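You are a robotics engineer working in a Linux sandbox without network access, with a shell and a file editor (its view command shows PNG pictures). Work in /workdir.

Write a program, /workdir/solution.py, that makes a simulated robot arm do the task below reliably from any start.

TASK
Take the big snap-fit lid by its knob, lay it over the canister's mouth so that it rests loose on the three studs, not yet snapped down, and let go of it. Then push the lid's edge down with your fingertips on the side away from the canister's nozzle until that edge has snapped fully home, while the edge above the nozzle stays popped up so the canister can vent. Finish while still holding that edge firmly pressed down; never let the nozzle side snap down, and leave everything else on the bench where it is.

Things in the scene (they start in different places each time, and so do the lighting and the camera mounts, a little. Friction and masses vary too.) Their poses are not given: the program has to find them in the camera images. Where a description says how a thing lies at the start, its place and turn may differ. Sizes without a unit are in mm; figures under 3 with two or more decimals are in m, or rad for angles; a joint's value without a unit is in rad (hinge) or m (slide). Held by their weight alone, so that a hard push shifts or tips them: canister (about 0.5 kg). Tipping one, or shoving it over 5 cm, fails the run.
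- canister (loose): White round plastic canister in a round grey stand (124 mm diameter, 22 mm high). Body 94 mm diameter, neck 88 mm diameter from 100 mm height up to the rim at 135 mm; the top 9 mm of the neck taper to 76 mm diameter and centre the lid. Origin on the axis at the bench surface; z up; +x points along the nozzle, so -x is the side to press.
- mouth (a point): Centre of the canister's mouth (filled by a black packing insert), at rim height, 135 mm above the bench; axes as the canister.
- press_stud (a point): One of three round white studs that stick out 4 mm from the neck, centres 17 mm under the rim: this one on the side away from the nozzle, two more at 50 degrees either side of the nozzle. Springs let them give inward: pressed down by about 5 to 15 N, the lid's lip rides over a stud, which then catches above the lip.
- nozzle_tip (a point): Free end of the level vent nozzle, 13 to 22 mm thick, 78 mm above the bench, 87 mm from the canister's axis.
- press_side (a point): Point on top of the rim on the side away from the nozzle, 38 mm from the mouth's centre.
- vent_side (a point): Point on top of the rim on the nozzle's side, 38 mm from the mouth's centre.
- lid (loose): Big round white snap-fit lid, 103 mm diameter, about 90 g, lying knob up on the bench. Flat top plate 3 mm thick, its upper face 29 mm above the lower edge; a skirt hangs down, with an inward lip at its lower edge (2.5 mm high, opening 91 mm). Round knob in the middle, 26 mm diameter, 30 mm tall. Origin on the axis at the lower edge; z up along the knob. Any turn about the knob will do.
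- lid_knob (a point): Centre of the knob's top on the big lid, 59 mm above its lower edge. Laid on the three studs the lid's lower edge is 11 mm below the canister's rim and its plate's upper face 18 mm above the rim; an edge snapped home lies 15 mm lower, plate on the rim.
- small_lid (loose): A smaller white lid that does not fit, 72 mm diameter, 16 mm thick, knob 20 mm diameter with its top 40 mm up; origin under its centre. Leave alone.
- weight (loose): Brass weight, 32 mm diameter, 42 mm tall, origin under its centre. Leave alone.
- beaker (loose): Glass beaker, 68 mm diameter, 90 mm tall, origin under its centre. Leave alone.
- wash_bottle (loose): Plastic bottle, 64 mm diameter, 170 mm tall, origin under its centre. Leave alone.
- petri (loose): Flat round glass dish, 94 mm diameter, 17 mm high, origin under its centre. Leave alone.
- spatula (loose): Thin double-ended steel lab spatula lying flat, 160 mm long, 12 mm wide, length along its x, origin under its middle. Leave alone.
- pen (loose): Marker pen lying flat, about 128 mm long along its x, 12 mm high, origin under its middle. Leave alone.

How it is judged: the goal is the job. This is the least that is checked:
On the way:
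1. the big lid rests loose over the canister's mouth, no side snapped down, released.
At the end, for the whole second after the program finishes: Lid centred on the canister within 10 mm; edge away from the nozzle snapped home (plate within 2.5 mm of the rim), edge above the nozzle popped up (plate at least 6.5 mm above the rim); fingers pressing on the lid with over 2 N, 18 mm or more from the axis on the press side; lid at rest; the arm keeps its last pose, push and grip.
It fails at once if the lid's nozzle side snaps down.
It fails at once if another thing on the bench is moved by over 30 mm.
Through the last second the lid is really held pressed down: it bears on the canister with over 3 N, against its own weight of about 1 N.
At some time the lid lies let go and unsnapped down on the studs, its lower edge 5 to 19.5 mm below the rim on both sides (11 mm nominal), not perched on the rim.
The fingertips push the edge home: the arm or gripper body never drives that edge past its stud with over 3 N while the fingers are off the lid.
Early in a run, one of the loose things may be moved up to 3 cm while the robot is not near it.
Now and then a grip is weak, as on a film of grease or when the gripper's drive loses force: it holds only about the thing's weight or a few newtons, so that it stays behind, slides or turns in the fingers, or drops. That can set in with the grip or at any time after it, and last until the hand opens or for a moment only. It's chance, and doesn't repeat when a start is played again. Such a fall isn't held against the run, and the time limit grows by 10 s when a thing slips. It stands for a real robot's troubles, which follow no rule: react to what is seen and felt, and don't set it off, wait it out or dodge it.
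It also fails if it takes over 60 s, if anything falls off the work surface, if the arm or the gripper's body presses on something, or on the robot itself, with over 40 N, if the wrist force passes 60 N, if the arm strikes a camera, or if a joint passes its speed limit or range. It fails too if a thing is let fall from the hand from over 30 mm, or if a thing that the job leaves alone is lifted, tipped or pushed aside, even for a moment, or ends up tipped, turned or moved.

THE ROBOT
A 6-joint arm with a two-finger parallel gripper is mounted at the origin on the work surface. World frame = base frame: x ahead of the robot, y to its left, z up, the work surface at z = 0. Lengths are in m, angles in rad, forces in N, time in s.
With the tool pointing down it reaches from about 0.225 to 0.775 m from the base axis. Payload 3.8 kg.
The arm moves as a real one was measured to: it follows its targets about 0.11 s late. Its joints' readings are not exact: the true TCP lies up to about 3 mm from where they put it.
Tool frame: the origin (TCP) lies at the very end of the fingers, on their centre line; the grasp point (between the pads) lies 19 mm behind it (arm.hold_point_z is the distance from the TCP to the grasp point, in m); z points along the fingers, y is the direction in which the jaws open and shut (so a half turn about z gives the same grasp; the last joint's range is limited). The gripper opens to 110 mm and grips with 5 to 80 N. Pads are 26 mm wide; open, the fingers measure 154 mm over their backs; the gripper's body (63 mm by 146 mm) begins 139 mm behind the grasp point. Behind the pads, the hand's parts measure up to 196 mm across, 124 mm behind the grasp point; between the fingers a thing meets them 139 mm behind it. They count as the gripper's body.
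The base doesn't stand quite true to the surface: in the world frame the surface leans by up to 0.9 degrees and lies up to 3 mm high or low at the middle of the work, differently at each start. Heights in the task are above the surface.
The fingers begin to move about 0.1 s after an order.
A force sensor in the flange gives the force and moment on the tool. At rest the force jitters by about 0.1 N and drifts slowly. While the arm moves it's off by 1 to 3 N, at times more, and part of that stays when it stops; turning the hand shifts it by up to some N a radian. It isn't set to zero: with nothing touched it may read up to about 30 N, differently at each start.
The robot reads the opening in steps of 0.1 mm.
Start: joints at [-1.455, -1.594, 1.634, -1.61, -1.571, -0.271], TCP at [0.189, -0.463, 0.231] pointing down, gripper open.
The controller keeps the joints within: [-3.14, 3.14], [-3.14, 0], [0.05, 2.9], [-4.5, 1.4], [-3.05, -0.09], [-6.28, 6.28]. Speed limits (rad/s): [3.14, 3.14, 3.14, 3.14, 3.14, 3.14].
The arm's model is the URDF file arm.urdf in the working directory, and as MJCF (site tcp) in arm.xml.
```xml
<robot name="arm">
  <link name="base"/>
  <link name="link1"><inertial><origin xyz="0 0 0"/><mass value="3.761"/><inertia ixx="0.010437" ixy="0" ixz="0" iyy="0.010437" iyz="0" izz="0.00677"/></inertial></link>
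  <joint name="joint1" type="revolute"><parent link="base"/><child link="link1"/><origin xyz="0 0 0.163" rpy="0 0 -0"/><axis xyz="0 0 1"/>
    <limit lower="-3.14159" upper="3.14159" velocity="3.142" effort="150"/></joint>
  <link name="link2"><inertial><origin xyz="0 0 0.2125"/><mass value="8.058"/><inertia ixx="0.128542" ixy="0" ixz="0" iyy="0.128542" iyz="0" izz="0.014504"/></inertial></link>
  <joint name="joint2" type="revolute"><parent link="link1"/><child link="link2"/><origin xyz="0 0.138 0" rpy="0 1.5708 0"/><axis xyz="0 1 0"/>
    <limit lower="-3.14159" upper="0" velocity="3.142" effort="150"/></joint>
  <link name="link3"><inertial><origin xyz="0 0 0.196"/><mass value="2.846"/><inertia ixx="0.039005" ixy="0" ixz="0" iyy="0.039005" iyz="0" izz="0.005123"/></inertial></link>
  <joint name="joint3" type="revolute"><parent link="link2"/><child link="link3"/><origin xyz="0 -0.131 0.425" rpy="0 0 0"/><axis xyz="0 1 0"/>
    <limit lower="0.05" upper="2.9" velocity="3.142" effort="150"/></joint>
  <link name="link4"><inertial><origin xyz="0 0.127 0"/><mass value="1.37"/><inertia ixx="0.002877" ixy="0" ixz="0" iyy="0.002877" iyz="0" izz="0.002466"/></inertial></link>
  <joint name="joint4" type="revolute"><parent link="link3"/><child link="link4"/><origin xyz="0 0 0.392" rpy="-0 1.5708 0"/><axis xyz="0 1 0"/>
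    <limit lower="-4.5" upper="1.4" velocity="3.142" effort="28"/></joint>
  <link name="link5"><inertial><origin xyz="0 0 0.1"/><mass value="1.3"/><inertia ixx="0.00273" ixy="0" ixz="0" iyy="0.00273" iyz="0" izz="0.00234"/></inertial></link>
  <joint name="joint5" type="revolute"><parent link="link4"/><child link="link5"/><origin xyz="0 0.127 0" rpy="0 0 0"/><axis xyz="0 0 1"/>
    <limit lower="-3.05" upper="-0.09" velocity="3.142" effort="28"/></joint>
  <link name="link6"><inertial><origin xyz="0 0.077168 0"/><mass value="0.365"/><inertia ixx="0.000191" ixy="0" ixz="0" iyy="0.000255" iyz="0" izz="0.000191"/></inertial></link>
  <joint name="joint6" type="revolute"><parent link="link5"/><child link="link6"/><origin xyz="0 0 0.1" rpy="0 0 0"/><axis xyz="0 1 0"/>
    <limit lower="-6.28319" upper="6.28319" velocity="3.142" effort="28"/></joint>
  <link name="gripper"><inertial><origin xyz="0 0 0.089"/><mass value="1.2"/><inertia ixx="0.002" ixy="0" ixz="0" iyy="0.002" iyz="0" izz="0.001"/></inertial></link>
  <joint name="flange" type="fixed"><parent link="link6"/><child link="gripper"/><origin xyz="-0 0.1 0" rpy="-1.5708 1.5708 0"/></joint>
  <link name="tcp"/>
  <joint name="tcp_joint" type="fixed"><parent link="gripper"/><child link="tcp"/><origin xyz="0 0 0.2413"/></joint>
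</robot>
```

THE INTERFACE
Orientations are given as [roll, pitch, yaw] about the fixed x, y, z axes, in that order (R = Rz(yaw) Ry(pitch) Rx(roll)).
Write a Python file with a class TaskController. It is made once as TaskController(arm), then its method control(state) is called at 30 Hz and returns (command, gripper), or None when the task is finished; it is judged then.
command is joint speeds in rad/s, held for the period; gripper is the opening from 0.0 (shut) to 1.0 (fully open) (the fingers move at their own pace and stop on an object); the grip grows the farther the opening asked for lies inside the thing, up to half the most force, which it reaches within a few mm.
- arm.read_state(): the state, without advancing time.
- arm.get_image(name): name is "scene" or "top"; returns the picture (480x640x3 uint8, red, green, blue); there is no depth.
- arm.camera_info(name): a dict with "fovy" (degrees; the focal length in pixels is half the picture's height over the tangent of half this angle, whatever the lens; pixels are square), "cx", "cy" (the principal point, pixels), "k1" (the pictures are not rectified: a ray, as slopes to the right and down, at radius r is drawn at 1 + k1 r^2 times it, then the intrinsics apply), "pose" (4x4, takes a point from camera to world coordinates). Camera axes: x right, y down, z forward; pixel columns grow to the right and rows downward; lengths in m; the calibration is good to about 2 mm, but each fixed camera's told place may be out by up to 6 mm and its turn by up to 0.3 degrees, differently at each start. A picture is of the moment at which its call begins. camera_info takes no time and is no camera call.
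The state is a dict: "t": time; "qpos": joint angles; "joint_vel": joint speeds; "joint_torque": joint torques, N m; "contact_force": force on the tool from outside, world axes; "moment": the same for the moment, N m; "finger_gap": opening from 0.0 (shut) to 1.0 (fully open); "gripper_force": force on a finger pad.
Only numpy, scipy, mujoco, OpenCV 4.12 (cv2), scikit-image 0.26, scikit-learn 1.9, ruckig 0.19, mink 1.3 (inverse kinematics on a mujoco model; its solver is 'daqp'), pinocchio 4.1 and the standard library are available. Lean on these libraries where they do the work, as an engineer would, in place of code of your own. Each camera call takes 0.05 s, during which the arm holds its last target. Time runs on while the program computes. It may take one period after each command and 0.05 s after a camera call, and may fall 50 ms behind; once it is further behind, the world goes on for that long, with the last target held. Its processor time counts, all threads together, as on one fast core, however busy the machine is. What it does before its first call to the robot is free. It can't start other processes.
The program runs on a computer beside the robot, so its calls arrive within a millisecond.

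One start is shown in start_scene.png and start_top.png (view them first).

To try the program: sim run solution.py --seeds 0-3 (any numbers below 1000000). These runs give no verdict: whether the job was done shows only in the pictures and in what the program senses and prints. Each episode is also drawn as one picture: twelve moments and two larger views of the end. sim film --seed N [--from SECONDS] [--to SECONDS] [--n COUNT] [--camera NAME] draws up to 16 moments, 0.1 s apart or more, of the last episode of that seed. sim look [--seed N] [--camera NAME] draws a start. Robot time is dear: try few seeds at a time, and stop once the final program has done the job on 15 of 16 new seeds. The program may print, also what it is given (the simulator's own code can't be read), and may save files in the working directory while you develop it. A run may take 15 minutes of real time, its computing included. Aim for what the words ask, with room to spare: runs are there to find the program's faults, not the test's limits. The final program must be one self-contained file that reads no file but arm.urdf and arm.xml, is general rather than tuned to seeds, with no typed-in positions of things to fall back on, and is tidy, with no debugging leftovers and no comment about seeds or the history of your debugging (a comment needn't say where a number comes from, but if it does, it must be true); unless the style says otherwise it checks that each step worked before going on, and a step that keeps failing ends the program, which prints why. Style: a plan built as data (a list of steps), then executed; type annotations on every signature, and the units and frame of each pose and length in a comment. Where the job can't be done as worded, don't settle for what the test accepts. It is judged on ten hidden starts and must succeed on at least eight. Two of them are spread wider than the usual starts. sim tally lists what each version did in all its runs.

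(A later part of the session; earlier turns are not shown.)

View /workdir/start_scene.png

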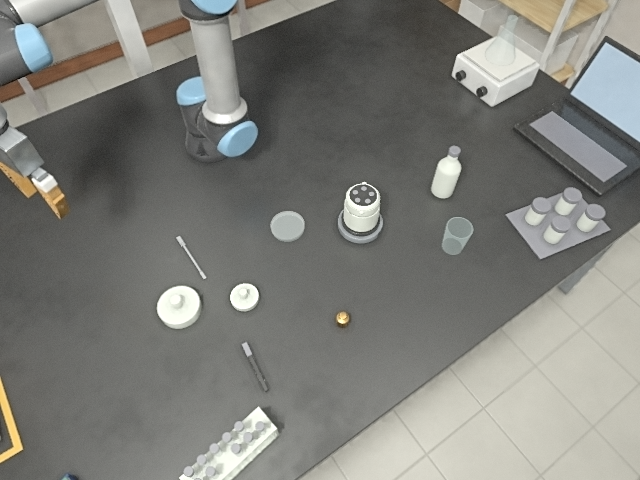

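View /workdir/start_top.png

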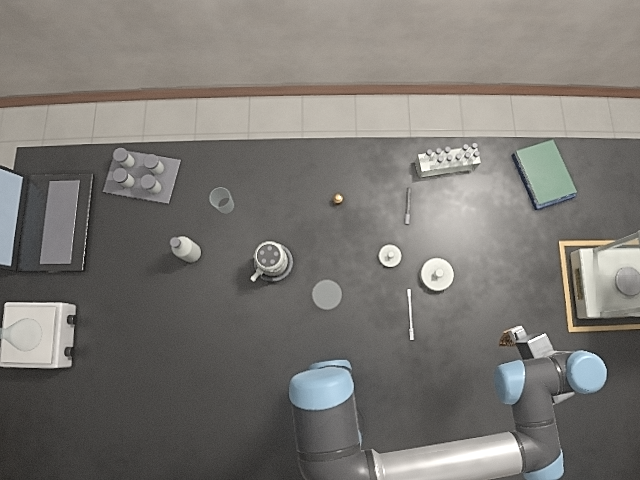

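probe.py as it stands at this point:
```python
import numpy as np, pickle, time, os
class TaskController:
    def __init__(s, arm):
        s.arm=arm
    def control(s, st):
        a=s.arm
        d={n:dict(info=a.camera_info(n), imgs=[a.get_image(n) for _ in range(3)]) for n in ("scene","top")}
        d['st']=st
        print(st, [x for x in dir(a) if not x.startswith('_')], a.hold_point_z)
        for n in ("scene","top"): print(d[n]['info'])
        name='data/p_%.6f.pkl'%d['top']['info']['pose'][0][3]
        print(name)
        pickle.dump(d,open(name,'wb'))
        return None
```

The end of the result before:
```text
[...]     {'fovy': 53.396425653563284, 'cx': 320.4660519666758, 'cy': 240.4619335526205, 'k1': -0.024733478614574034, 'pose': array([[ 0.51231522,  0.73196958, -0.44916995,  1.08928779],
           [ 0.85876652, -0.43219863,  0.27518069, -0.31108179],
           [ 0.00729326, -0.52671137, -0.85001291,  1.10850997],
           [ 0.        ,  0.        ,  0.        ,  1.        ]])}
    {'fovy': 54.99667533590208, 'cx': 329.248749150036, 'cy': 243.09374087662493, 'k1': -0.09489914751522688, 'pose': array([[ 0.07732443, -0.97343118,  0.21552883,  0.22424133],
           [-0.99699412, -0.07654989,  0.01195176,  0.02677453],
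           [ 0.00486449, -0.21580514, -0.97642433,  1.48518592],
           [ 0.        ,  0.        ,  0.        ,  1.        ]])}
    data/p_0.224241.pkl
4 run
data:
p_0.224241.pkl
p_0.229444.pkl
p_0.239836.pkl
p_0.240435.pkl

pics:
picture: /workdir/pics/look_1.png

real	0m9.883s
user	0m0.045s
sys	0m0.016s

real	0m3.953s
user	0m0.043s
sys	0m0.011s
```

```bash
cd /workdir; cat > v1.py <<'E'
import pickle,glob,cv2,numpy as np
rows=[]
for f in ['0.240435','0.229444','0.224241']:
    d=pickle.load(open('data/p_%s.pkl'%f,'rb'))
    rows.append(np.hstack([d[n]['imgs'][0] for n in('scene','top')]))
    print([np.std(d[n]['imgs'][0].astype(float)-d[n]['imgs'][1])/1.41 for n in('scene','top')])
cv2.imwrite('v.png',np.vstack(rows)[...,::-1])
E
python3 v1.py
```

View /workdir/v.png

View /workdir/pics/look_1.png

```text
[np.float64(2.0119548921273336), np.float64(1.9938045302105223)]
[np.float64(2.0081413067910128), np.float64(2.32930632335433)]
[np.float64(2.2036597529660664), np.float64(2.2255609894676107)]
```

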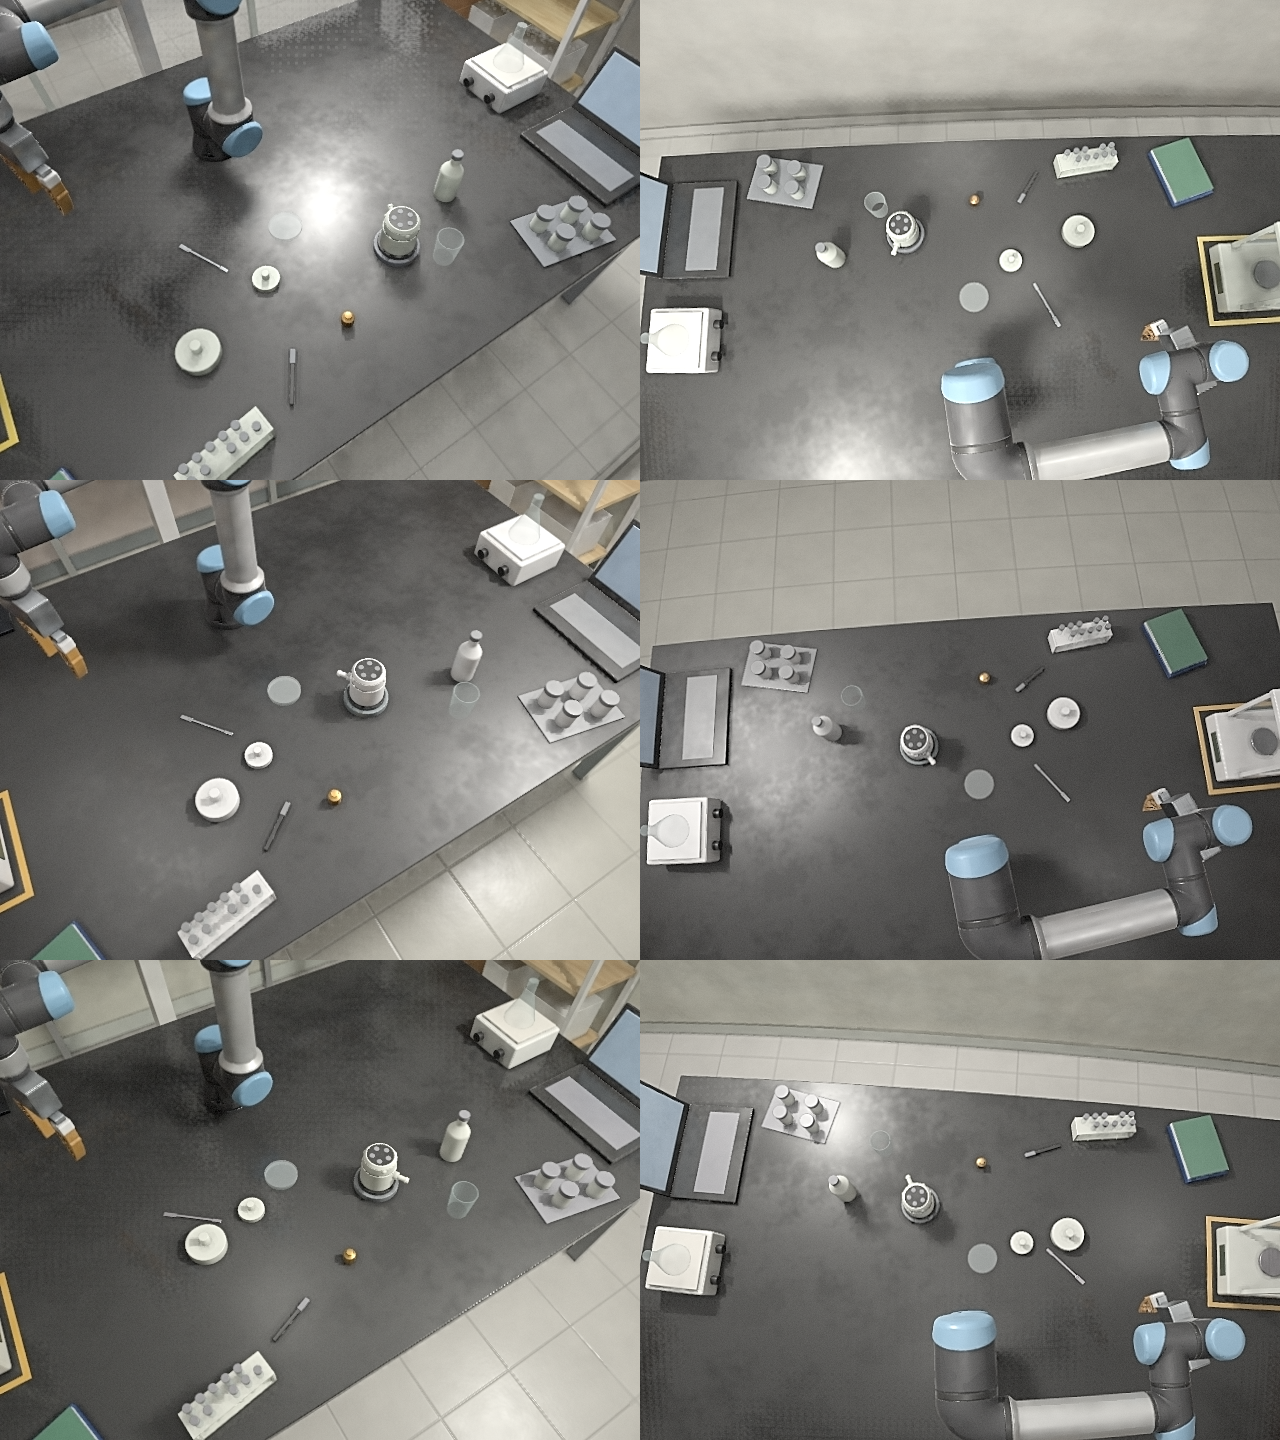

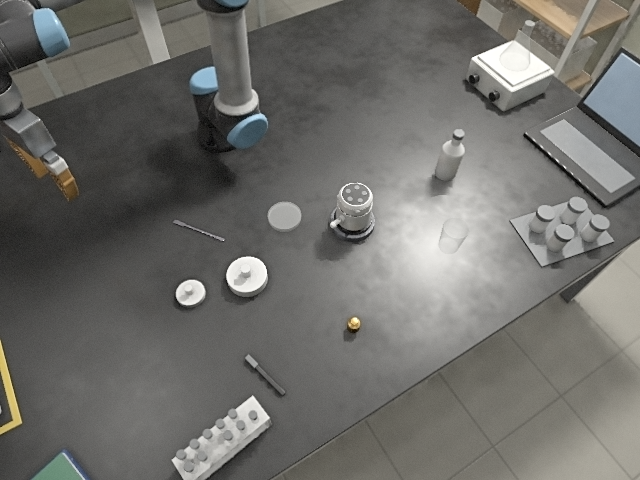

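```bash
cd /workdir; cat > v1.py <<'E'
import pickle,glob,cv2,numpy as np
rows=[]
P={'0.239836':[(362,210),(270,260),(178,305),(437,274)],'0.240435':[(400,232),(264,231),(197,350),(438,230)],'0.229444':[(366,203),(278,265),(216,318),(423,233)],'0.224241':[(379,209),(278,241),(205,283),(427,273)]}
for f,ps in P.items():
    d=pickle.load(open('data/p_%s.pkl'%f,'rb'))
    r=[]
    for (x,y),n in zip(ps,['scene','top']*2):
        im=np.mean(d[n]['imgs'],0).astype(np.uint8)
        r.append(cv2.resize(im[y-40:y+40,x-40:x+40],None,fx=5,fy=5,interpolation=cv2.INTER_CUBIC))
    rows.append(np.hstack(r))
cv2.imwrite('v.png',np.vstack(rows)[...,::-1])
E
python3 v1.py
```

View /workdir/v.png

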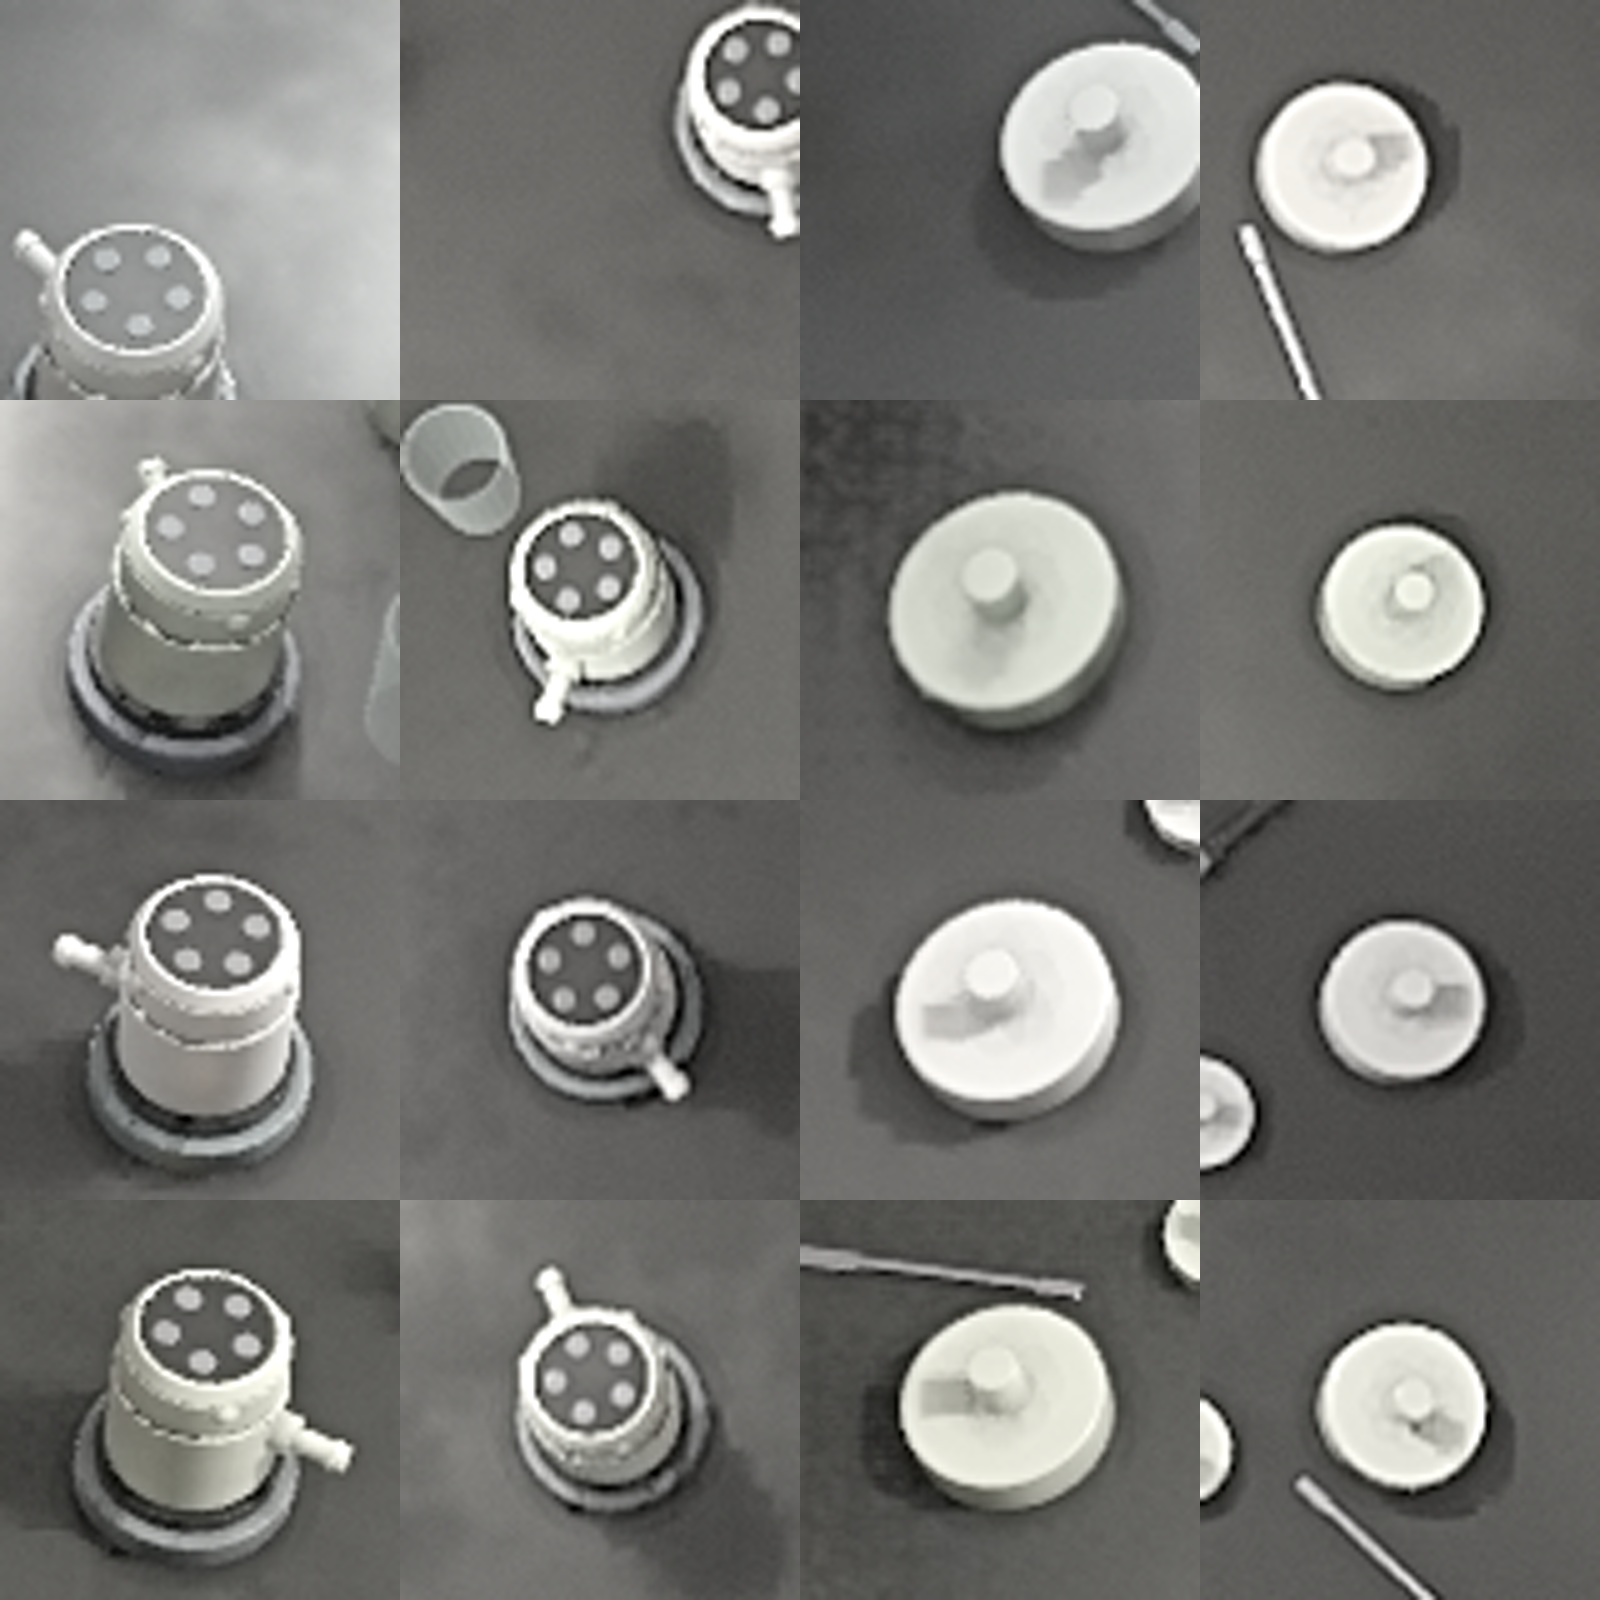

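```bash
cd /workdir; cat > v2.py <<'E'
import pickle,glob,cv2,numpy as np
from scipy import ndimage as ni, optimize as op
def proj(info,P):
    T=np.array(info['pose']); c=(P-T[:3,3])@T[:3,:3]; s=c[...,:2]/c[...,2:]
    f=240/np.tan(np.radians(info['fovy'])/2)
    return s*(1+info['k1']*(s**2).sum(-1,keepdims=True))*f+[info['cx'],info['cy']]
def ortho(g,info,xs,ys,z):
    P=np.stack(np.broadcast_arrays(xs[:,None],ys[None],z),-1); uv=proj(info,P).astype(np.float32)
    return cv2.remap(g,uv,None,cv2.INTER_CUBIC)
rows=[]
for f in sorted(glob.glob('data/p_*.pkl')):
    d=pickle.load(open(f,'rb')); r=[]
    for n in('scene','top'):
        g=np.mean(d[n]['imgs'],(0,3)).astype(np.float32); info=d[n]['info']
        xs=np.arange(.1,.85,.002); ys=np.arange(-.6,.6,.002)
        o=ortho(g,info,xs,ys,.135)
        k=np.arange(-20,21)*.002; R=np.hypot(k[:,None],k[None]); t=np.where(R>.036,1,np.where(abs(R-.022)<.005,.25,0)).astype(np.float32)
        m=cv2.matchTemplate(o,t,cv2.TM_CCOEFF_NORMED,mask=(R<.041).astype(np.float32)); m=np.nan_to_num(m,posinf=0,neginf=0)
        i,j=np.unravel_index(m.argmax(),m.shape); c=np.array([xs[i+20],ys[j+20]])
        k=np.arange(-200,200)*.0005
        o=ortho(g,info,c[0]+k,c[1]+k,.135); R=np.hypot(k[:,None],k[None])
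        lo=np.median(o[R<.01]); w=np.clip(o-lo-20,0,None)*(R<.030); L,N=ni.label(w>0); ids=np.argsort(-ni.sum(w,L,range(1,N+1)))[:5]+1
        C=(np.array(ni.center_of_mass(w,L,ids))-200)*.5; cc=C.mean(0); C-=cc
        c=c+cc/1000
        o2=ortho(g,info,c[0]+k,c[1]+k,.078)
        a=np.radians(np.arange(360)); 
        v=np.mean([ni.map_coordinates(o2,[200+rr*2*np.cos(a),200+rr*2*np.sin(a)],order=1) for rr in(78,82)],0)
        v=ni.gaussian_filter1d(v,3,mode='wrap'); v=v-np.maximum(np.roll(v,11),np.roll(v,-11))
        o=ortho(g,info,c[0]+k,c[1]+k,.135)
        print(f,n,round(m.max(),2),c.round(4),np.hypot(*C.T).round(1),(np.degrees(np.arctan2(C[:,1],C[:,0]))%72).round(0),v.argmax(),v.argmax()%72)
        print('   ',[int(o[abs(R-q/1000)<.0005].mean()) for q in range(10,50,2)])
        r+=[o,o2]
    rows.append(np.hstack(r))
cv2.imwrite('v.png',np.vstack(rows))
E
python3 v2.py
```

View /workdir/v.png

```text
data/p_0.224241.pkl scene 0.69 [0.5332 0.207 ] [21.7 21.5 21.5 21.8 21.7] [30. 30. 29. 30. 30.] 31 31
    [89, 86, 95, 122, 138, 143, 142, 136, 125, 103, 80, 79, 133, 229, 234, 174, 146, 137, 129, 123]
data/p_0.224241.pkl top 0.78 [0.5317 0.2056] [22.2 21.9 22.  21.9 21.7] [29. 29. 30. 29. 29.] 29 29
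    [113, 109, 114, 132, 150, 157, 156, 153, 143, 122, 92, 83, 145, 228, 252, 230, 196, 163, 136, 128]
data/p_0.229444.pkl scene 0.75 [0.5041 0.1927] [21.8 21.8 22.1 21.8 22.3] [71. 71.  1. 71. 72.] 214 70
    [105, 103, 107, 126, 144, 148, 150, 145, 137, 120, 97, 93, 139, 226, 248, 197, 157, 146, 138, 134]
data/p_0.229444.pkl top 0.81 [0.5135 0.1886] [22.1 22.  21.8 21.9 21.9] [71. 71. 71. 71. 71.] 215 71
    [92, 89, 91, 109, 126, 132, 131, 128, 120, 100, 69, 56, 125, 216, 247, 226, 184, 147, 123, 115]
data/p_0.239836.pkl scene 0.78 [0.5571 0.1036] [21.9 22.1 22.4 22.  22.5] [44. 45. 44. 44. 45.] 186 42
    [151, 149, 147, 153, 164, 168, 169, 168, 163, 153, 144, 141, 145, 196, 238, 206, 174, 169, 167, 164]
/workdir/v2.py:23: RuntimeWarning: Mean of empty slice.
  C=(np.array(ni.center_of_mass(w,L,ids))-200)*.5; cc=C.mean(0); C-=cc
numpy/_core/_methods.py:144: RuntimeWarning: invalid value encountered in scalar divide
  ret = ret.dtype.type(ret / rcount)
Traceback (most recent call last):
  File "/workdir/v2.py", line 30, in <module>
    print(f,n,round(m.max(),2),c.round(4),np.hypot(*C.T).round(1),(np.degrees(np.arctan2(C[:,1],C[:,0]))%72).round(0),v.argmax(),v.argmax()%72)
                                          ~~~~~~~~^^^^^^
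TypeError: hypot() takes from 2 to 3 positional arguments but 0 were given
```

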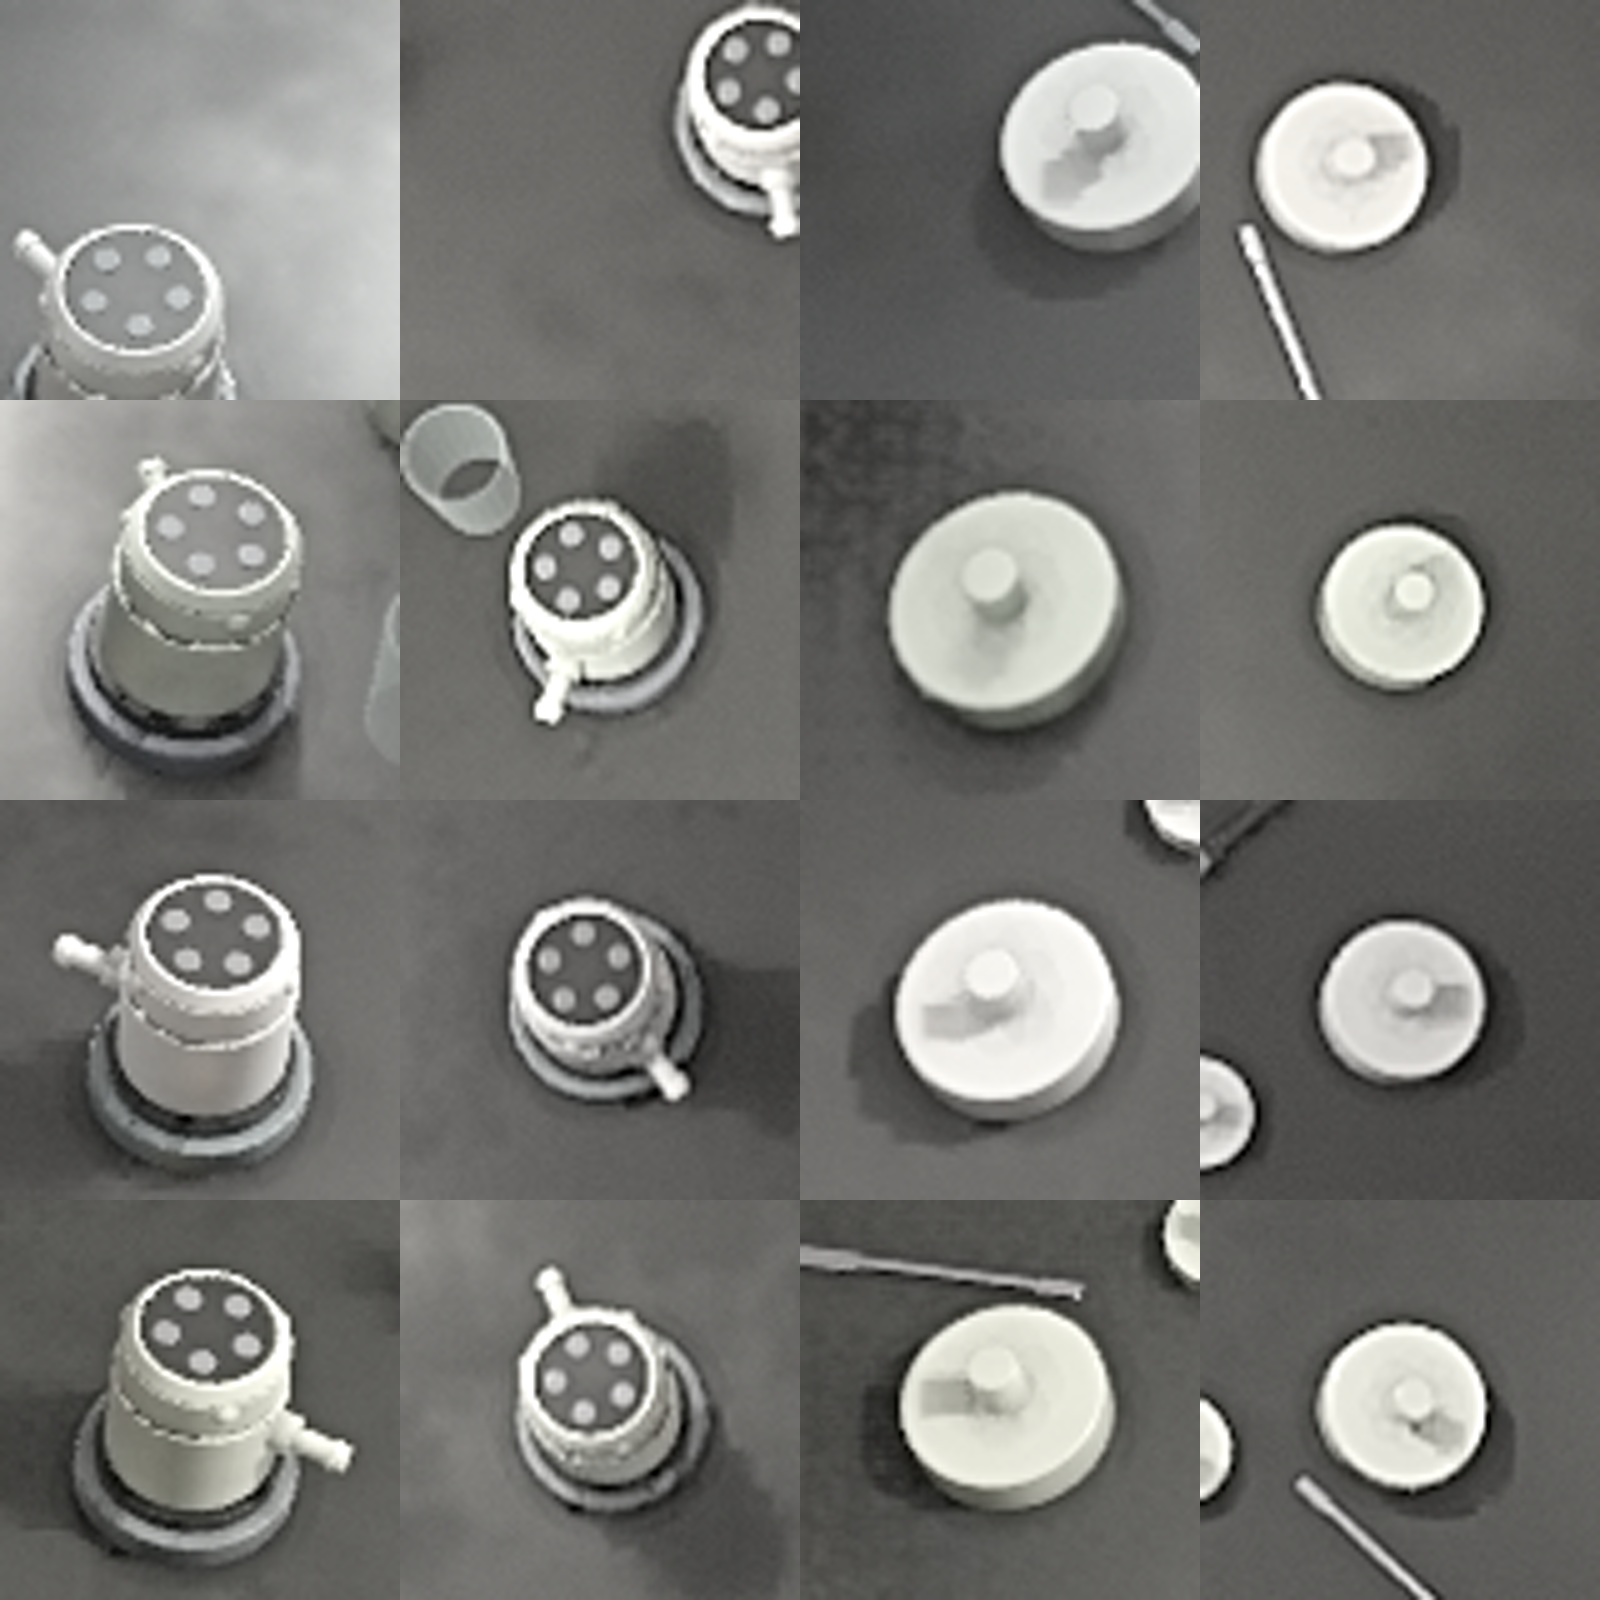

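```bash
cd /workdir; sed -i '/print(st/d;/print(d\[n\]/d' probe.py; sim run probe.py --seeds 4-15 | grep -c data/
cat > vis.py <<'E'
from __future__ import annotations

from dataclasses import dataclass
from typing import Any, Callable, Generator

import cv2
import numpy as np
from numpy.typing import NDArray
from scipy import ndimage, optimize
from scipy.spatial.transform import Rotation
from skimage.feature import peak_local_max

Array = NDArray[np.floating]

# Canister: m, in its own frame (origin on its axis at the bench, z up).
RIM_HEIGHT = 0.135
INSERT_RADIUS = 0.035
DOT_CIRCLE_RADIUS = 0.022  # the insert bears five dots, one in line with the nozzle
DOT_RADIUS = 0.006
DOT_ANGLES = np.arange(5) * 2 * np.pi / 5  # rad from the nozzle
NOZZLE_HEIGHT = 0.078
NOZZLE_REACH = 0.087

# Lid: m, in its own frame (origin on its axis at the lower edge, z along the knob).
LID_RADIUS = 0.0515
PLATE_HEIGHT = 0.029
KNOB_DIAMETER = 0.026
KNOB_LENGTH = 0.030

SEARCH_X = np.arange(0.05, 0.88, 0.003)  # m, world: grid over the arm's reach
SEARCH_Y = np.arange(-0.66, 0.66, 0.003)


def heading(angle: float | Array) -> Array:
    """Level unit vector(s), world frame, `angle` rad from the x axis."""
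    return np.stack([np.cos(angle), np.sin(angle), np.zeros_like(angle)], axis=-1)


def unit(vectors: Array) -> Array:
    return vectors / (np.linalg.norm(vectors, axis=-1, keepdims=True) + 1e-12)

UP = np.array([0.0, 0.0, 1.0])

class View:
    """One grey picture with its camera's told calibration. Points are in m, world frame."""

    def __init__(self, name: str, info: dict[str, Any], picture: Array) -> None:
        self.name = name
        pose = np.asarray(info["pose"])
        self.axes, self.eye = pose[:3, :3], pose[:3, 3]
        self.focal = picture.shape[0] / 2 / np.tan(np.radians(info["fovy"]) / 2)  # px
        self.principal = np.array([info["cx"], info["cy"]])  # px
        self.k1 = info["k1"]
        self.grey = cv2.cvtColor(picture, cv2.COLOR_RGB2GRAY)
        self.orange = cv2.dilate(picture[..., 0] - picture[..., 2], np.ones((5, 5)))

    def project(self, points: Array) -> Array:
        """Pixels (column, row) at which the points are drawn."""
        local = (points - self.eye) @ self.axes
        slopes = local[..., :2] / local[..., 2:]
        bend = 1 + self.k1 * np.sum(slopes**2, axis=-1, keepdims=True)
        return slopes * bend * self.focal + self.principal

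    def brightness(self, points: Array) -> Array:
        return sample(self.grey, self.project(points))

    def circles(self, radius: float, height: float, sign: int, count: int, xs=SEARCH_X, ys=SEARCH_Y) -> Array:
        """Likeliest centres of a level circle, brighter (sign 1) or darker (-1) than its surround."""
        grid = np.stack(np.broadcast_arrays(xs[:, None], ys, height), axis=-1)
        slope = np.stack(np.gradient(self.brightness(grid)), axis=-1)
        slope /= np.linalg.norm(slope, axis=-1, keepdims=True) + 8.0
        cells = radius / (xs[1] - xs[0])
        span = np.arange(-int(cells) - 2, int(cells) + 3)
        offsets = np.stack(np.meshgrid(span, span, indexing="ij"), axis=-1)
        ring = np.exp(-(np.linalg.norm(offsets, axis=-1, keepdims=True) - cells) ** 2)
        kernel = -sign * unit(offsets) * ring
        votes = sum(cv2.filter2D(slope[..., i], -1, kernel[..., i]) for i in range(2))
        return grid[tuple(peak_local_max(votes, min_distance=5, num_peaks=count, threshold_rel=0.5).T)]


def sample(image: Array, pixels: Array) -> Array:
    """The image's values at sub-pixel places (column, row)."""
    return ndimage.map_coordinates(image, [pixels[..., 1], pixels[..., 0]], order=1, mode="nearest")


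@dataclass(frozen=True)
class Fit:
    """A thing as one camera shows it; only the line of sight to `centre` is measured."""

    view: View
    centre: Array  # m, world, by the told calibration: the mouth's or the lid plate's centre
    axis: Array  # unit vector, world: towards one of the mouth's dots, or along the lid's knob
    quality: float  # 0 to 1


def fit_mouth(view: View, guess: Array) -> Fit:
    """Match the dotted insert and its white rim near `guess` (m, world)."""
    angles = np.linspace(0, 2 * np.pi, 60, endpoint=False)
    radii = np.arange(0.008, INSERT_RADIUS - 0.004, 0.002)
    spots = (radii[:, None, None] * heading(angles)).reshape(-1, 3)

    def mismatch(x: Array) -> Array:
        """x: shift along world x and y (m), turn (rad)."""
        dots = DOT_CIRCLE_RADIUS * heading(x[2] + DOT_ANGLES)
        to_dot = np.linalg.norm(spots[:, None] - dots, axis=-1).min(axis=1)
        drawn = np.tanh((DOT_RADIUS - to_dot) / 0.0015)
        seen = view.brightness(guess + [x[0], x[1], 0] + spots)
        return unit(seen - seen.mean()) - unit(drawn - drawn.mean())

    along_dots = view.brightness(guess + DOT_CIRCLE_RADIUS * heading(angles))
    turn = np.angle(along_dots @ np.exp(5j * angles)) / 5
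    best = optimize.least_squares(mismatch, [0, 0, turn], x_scale=[1e-3, 1e-3, 0.05], max_nfev=12, ftol=1e-3)
    return Fit(view, guess + [best.x[0], best.x[1], 0], heading(best.x[2]), 1 - best.cost)


def nozzle_evidence(view: View, mouth: Array, angles: Array) -> Array:
    """Grey levels by which a nozzle at each angle (rad, world) stands out from both its sides."""
    lengths = NOZZLE_REACH - np.arange(0.003, 0.022, 0.003)  # m from the axis
    spine = mouth + (NOZZLE_HEIGHT + 0.003 - RIM_HEIGHT) * UP + lengths[:, None, None] * heading(angles)
    aside = 0.013 * unit(np.cross(heading(angles), view.eye - mouth))
    sides = np.maximum(view.brightness(spine + aside), view.brightness(spine - aside))
    return np.clip(view.brightness(spine) - sides, 0, 60).mean(axis=0)


def lid_outline(view: View, centre: Array, axis: Array, drops: Array, angles: Array, radius=LID_RADIUS) -> Array:
    """Pixels of points on the lid's skirt, `drops` m below the plate whose centre is given (m, world)."""
    outward = heading(angles)
    outward = unit(outward - np.outer(outward @ axis, axis))
    return view.project(centre + radius * outward - np.outer(drops, axis))


def fit_lid(view: View, guess: Array, dbg=None) -> Fit:
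    """Fit the lid's plate and skirt to the edges near `guess` (plate centre; m, world)."""
    around = np.linspace(0, 2 * np.pi, 72, endpoint=False)
    sight = view.eye - guess
    skirt_px = heading(around) @ sight * PLATE_HEIGHT * view.focal / (sight @ sight)
    upper, lower = around[(skirt_px <= 0) | (skirt_px > 3.5)], around[skirt_px > 0]
    angles = np.r_[upper, lower]
    drops = np.r_[np.zeros_like(upper), np.full_like(lower, PLATE_HEIGHT)]

    def placed(x: Array) -> tuple[Array, Array]:
        """x: shift (m) and lean (slope) along world x and y."""
        return guess + [x[0], x[1], 0], unit(np.array([x[2], x[3], 1.0]))

    def misses(x: Array, edges: Array, normals: Array, weights: Array) -> Array:
        gaps = np.sum((lid_outline(view, *placed(x), drops, angles) - edges) * normals, axis=1) + x[4]
        return np.r_[gaps * weights, x[2:4] / 0.1, x[4] * 2]

    x = np.zeros(5)
    steps = np.arange(-4, 4.01, 0.1)  # px across the outline
    for reach in (3.0, 2.0, 1.5, 1.5):  # px
        outline = lid_outline(view, *placed(x), drops, angles)
        along = unit(lid_outline(view, *placed(x), drops, angles + 0.01) - outline)
        normals = np.c_[-along[:, 1], along[:, 0]]
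        profiles = sample(view.grey, outline[:, None] + steps[:, None] * normals[:, None])
        fall = -ndimage.gaussian_filter1d(profiles, 5, axis=1, order=1, mode="nearest") * 10
        sharpness = np.maximum(fall, -0.5 * fall) * np.exp(-0.5 * (steps / reach) ** 2)
        edges = outline + steps[sharpness.argmax(axis=1), None] * normals
        clear = sample(view.orange, outline) < 45
        weights = np.clip(sharpness.max(axis=1) / 12, 0, 1) * clear
        x = optimize.least_squares(misses, x, args=(edges, normals, weights), loss="cauchy", f_scale=0.4,
                                   x_scale=[1e-3, 1e-3, 0.03, 0.03, .3], ftol=1e-3, max_nfev=10).x
    gaps = misses(x, edges, normals, np.ones_like(weights))[:len(weights)]
    if dbg is not None: dbg.update(x=x, edges=edges, w=weights, outline=lid_outline(view, *placed(x), drops, angles))
    return Fit(view, *placed(x), float(np.mean(weights * (np.abs(gaps) < 0.6))))
E
cat > v3.py <<'E'
from vis import *
import pickle,glob,time
np.set_printoptions(precision=3,suppress=True,linewidth=200)
tiles=[]
for f in sorted(glob.glob('data/p_*.pkl')):
    d=pickle.load(open(f,'rb')); print(f)
    for n in('scene','top'):
        v=View(n,d[n]['info'],np.mean(d[n]['imgs'][:2],0,dtype=np.float32))
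        t=time.process_time()
        ms=sorted([fit_mouth(v,g) for g in v.circles(INSERT_RADIUS,RIM_HEIGHT,-1,5)],key=lambda f:-f.quality); m=ms[0]
        a=np.arctan2(m.axis[1],m.axis[0])%(2*np.pi/5)
        t1=time.process_time()
        ls=[]
        for g in v.circles(LID_RADIUS,PLATE_HEIGHT,1,4):
            D={}; ls.append((fit_lid(v,g,D),D))
        l,D=max(ls,key=lambda f:f[0].quality)
        print('  %5s'%n,m.centre[:2],np.array([k.quality for k in ms[:2]]),round(np.degrees(a)),nozzle_evidence(v,m.centre,a+DOT_ANGLES).round(),'| lid',l.centre[:2],np.degrees(l.axis[:2]).round(1),D['x'][4].round(2),np.array([k[0].quality for k in ls]),'%.2f %.2f'%(t1-t,time.process_time()-t1))
        for c,DD in((m.centre,None),(l.centre,D)):
            p=v.project(c).round().astype(int)
            im=cv2.resize(cv2.getRectSubPix(d[n]['imgs'][0],(66,66),(p[0]-.5,p[1]-.5)),None,fx=3,fy=3,interpolation=cv2.INTER_CUBIC)
            if DD:
                for e in DD['outline']: cv2.circle(im,tuple(((e-p+33+.5)*3-.5).round().astype(int).tolist()),0,(255,0,0))
            tiles.append(im)
cv2.imwrite('v.png',np.vstack([np.hstack(tiles[i:i+8]) for i in range(0,len(tiles),8)])[...,::-1])
E
OMP_NUM_THREADS=1 python3 v3.py
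```

View /workdir/v.png

```text
12
data/p_0.208421.pkl
  scene [0.595 0.13 ] [0.961 0.117] 46 [ 0.  2.  0. 60. 10.] | lid [ 0.545 -0.246] [ 1.6 -1. ] -0.07 [0.935 0.649 0.632 0.601] 0.06 0.12
    top [0.6   0.125] [0.967] 46 [ 0.  1.  5. 60.  0.] | lid [ 0.554 -0.254] [ 12.3 -10.4] -0.09 [1.    0.764] 0.05 0.10
data/p_0.220201.pkl
  scene [0.607 0.155] [0.963 0.129] 49 [ 1. 11. 60.  8.  3.] | lid [ 0.457 -0.022] [ 1.1 -1.1] -0.19 [1.    0.75  0.624] 0.14 0.11
    top [0.602 0.16 ] [0.941 0.263] 49 [ 0.  1. 60.  0.  0.] | lid [ 0.453 -0.017] [-1.4  0.6] 0.11 [1.    0.667] 0.08 0.09
data/p_0.224241.pkl
  scene [0.533 0.207] [0.946 0.298] 30 [60. 20.  1.  0.  2.] | lid [ 0.475 -0.275] [ 1.1 -0.7] -0.17 [0.967 0.726 0.626] 0.12 0.12
    top [0.532 0.206] [0.951 0.278] 29 [60.  0.  1.  4.  0.] | lid [ 0.472 -0.279] [-1.3 -0.6] -0.02 [0.875 0.619 0.625 0.5  ] 0.11 0.17
data/p_0.225370.pkl
  scene [0.452 0.243] [0.938] 54 [ 0.  0. 60. 23.  2.] | lid [ 0.515 -0.18 ] [ 3.5 -0.6] -0.27 [0.957 0.68  0.629 0.669] 0.06 0.17
    top [0.449 0.246] [0.962] 54 [ 0.  0. 60.  0.  0.] | lid [ 0.507 -0.176] [-13.8   9.4] 0.23 [1.    0.792] 0.06 0.12
data/p_0.226968.pkl
  scene [0.434 0.295] [0.938] 30 [ 0.  9. 12. 60. 10.] | lid [ 0.585 -0.329] [2.1 1.2] 0.01 [0.959 0.683] 0.06 0.10
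    top [0.427 0.304] [0.952 0.302] 30 [ 1.  0.  1. 60.  0.] | lid [ 0.587 -0.331] [  8.1 -11.4] -0.26 [1.    0.792] 0.07 0.11
data/p_0.229444.pkl
  scene [0.504 0.193] [0.954 0.196] 71 [ 0. 34. 60.  0.  0.] | lid [ 0.579 -0.287] [ 1.2 -1.2] -0.12 [0.956 0.775 0.615] 0.07 0.10
    top [0.514 0.189] [0.953] 71 [ 0.  0. 60.  0.  0.] | lid [ 0.585 -0.292] [-1.1 -0.4] 0.04 [0.889 0.58  0.608] 0.05 0.10
data/p_0.232312.pkl
  scene [0.495 0.167] [0.962 0.24 ] 68 [ 0. 34.  1. 59.  9.] | lid [ 0.505 -0.162] [ 1.6 -0.6] -0.09 [1.    0.772 0.623] 0.12 0.14
    top [0.497 0.168] [0.955 0.286] 68 [ 0.  0.  3. 60.  0.] | lid [ 0.502 -0.159] [-1.3 -0.1] 0.04 [0.972 0.847 0.648] 0.09 0.14
data/p_0.236159.pkl
  scene [0.557 0.142] [0.952] 68 [ 1. 24. 60.  4.  2.] | lid [ 0.594 -0.262] [2.6 0.4] -0.02 [0.933 0.764 0.549] 0.06 0.12
    top [0.561 0.137] [0.932 0.259] 67 [ 0.  0. 60.  0.  0.] | lid [ 0.596 -0.264] [0.4 1. ] 0.04 [0.875 0.639] 0.08 0.10
data/p_0.239836.pkl
  scene [0.557 0.104] [0.954 0.034] 44 [ 0.  5. 60.  0.  5.] | lid [ 0.472 -0.286] [ 1.7 -0.5] 0.03 [0.964 0.705 0.537] 0.07 0.14
    top [0.572 0.099] [0.941] 44 [ 0.  0. 60.  0.  0.] | lid [ 0.485 -0.285] [-0.8  0.1] 0.08 [1.    0.675 0.641] 0.06 0.13
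data/p_0.240435.pkl
  scene [0.617 0.235] [0.953 0.137] 15 [ 0.  1. 41.  0.  7.] | lid [ 0.604 -0.334] [3.2 0.1] -0.14 [0.955 0.798] 0.16 0.10
    top [0.609 0.245] [0.942] 15 [ 0.  0. 60.  0.  0.] | lid [ 0.595 -0.324] [-0.5  0.2] 0.01 [0.944 0.811 0.693] 0.04 0.14
data/p_0.242842.pkl
  scene [0.481 0.232] [0.943] 56 [ 0.  9.  1. 14.  2.] | lid [ 0.581 -0.206] [ 1.9 -0.3] -0.09 [0.978 0.623 0.633] 0.06 0.09
    top [0.48  0.233] [0.956 0.002] 56 [ 0. 60.  1.  0.  1.] | lid [ 0.588 -0.211] [11.7 -9.4] -0.17 [1.    0.819] 0.07 0.09
data/p_0.247360.pkl
  scene [0.464 0.25 ] [0.944 0.173] 27 [ 1. 50. 14.  0.  4.] | lid [ 0.504 -0.08 ] [ 1.9 -0.3] -0.07 [1.    0.668 0.608] 0.13 0.11
    top [0.474 0.247] [0.951 0.229] 26 [ 0. 60.  0.  8.  0.] | lid [ 0.514 -0.083] [-2.7  0.1] 0.11 [1.    0.556 0.654] 0.09 0.10
data/p_0.261641.pkl
  scene [0.494 0.233] [0.941 0.206] 31 [ 0. 51. 17.  0.  2.] | lid [ 0.616 -0.033] [ 1.7 -1. ] -0.2 [0.978 0.69  0.632] 0.06 0.10
    top [0.485 0.236] [0.945] 31 [ 0. 60.  1.  4.  0.] | lid [ 0.61  -0.033] [-0.4  0.8] -0.12 [1.    0.889] 0.05 0.08
data/p_0.269261.pkl
  scene [0.562 0.13 ] [0.958 0.249] 59 [ 0.  4.  0. 59.  0.] | lid [ 0.598 -0.311] [ 2.6 -0.6] -0.09 [0.94  0.8   0.626] 0.08 0.09
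    top [0.568 0.133] [0.952] 59 [ 0.  0.  8. 60.  0.] | lid [ 0.604 -0.309] [-1.4 -0.3] -0.0 [0.944 0.861 0.618] 0.05 0.11
data/p_0.274036.pkl
  scene [0.568 0.12 ] [0.575 0.285] 20 [ 2.  0.  0. 29. 18.] | lid [ 0.571 -0.336] [ 2.5 -0.4] -0.06 [0.944] 0.13 0.06
    top [0.567 0.113] [0.942] 19 [ 0.  0.  2. 60.  0.] | lid [ 0.566 -0.34 ] [-0.4  0. ] 0.05 [1.    0.773] 0.04 0.09
data/p_0.274912.pkl
  scene [0.623 0.229] [0.958] 27 [ 0.  9.  0.  0. 60.] | lid [ 0.524 -0.039] [ 3.1 -1.8] -0.24 [0.879 0.782] 0.04 0.08
    top [0.621 0.225] [0.944] 27 [ 0.  1.  1.  2. 60.] | lid [ 0.522 -0.043] [-8.4  1.3] 0.21 [1.    0.708] 0.05 0.09
```

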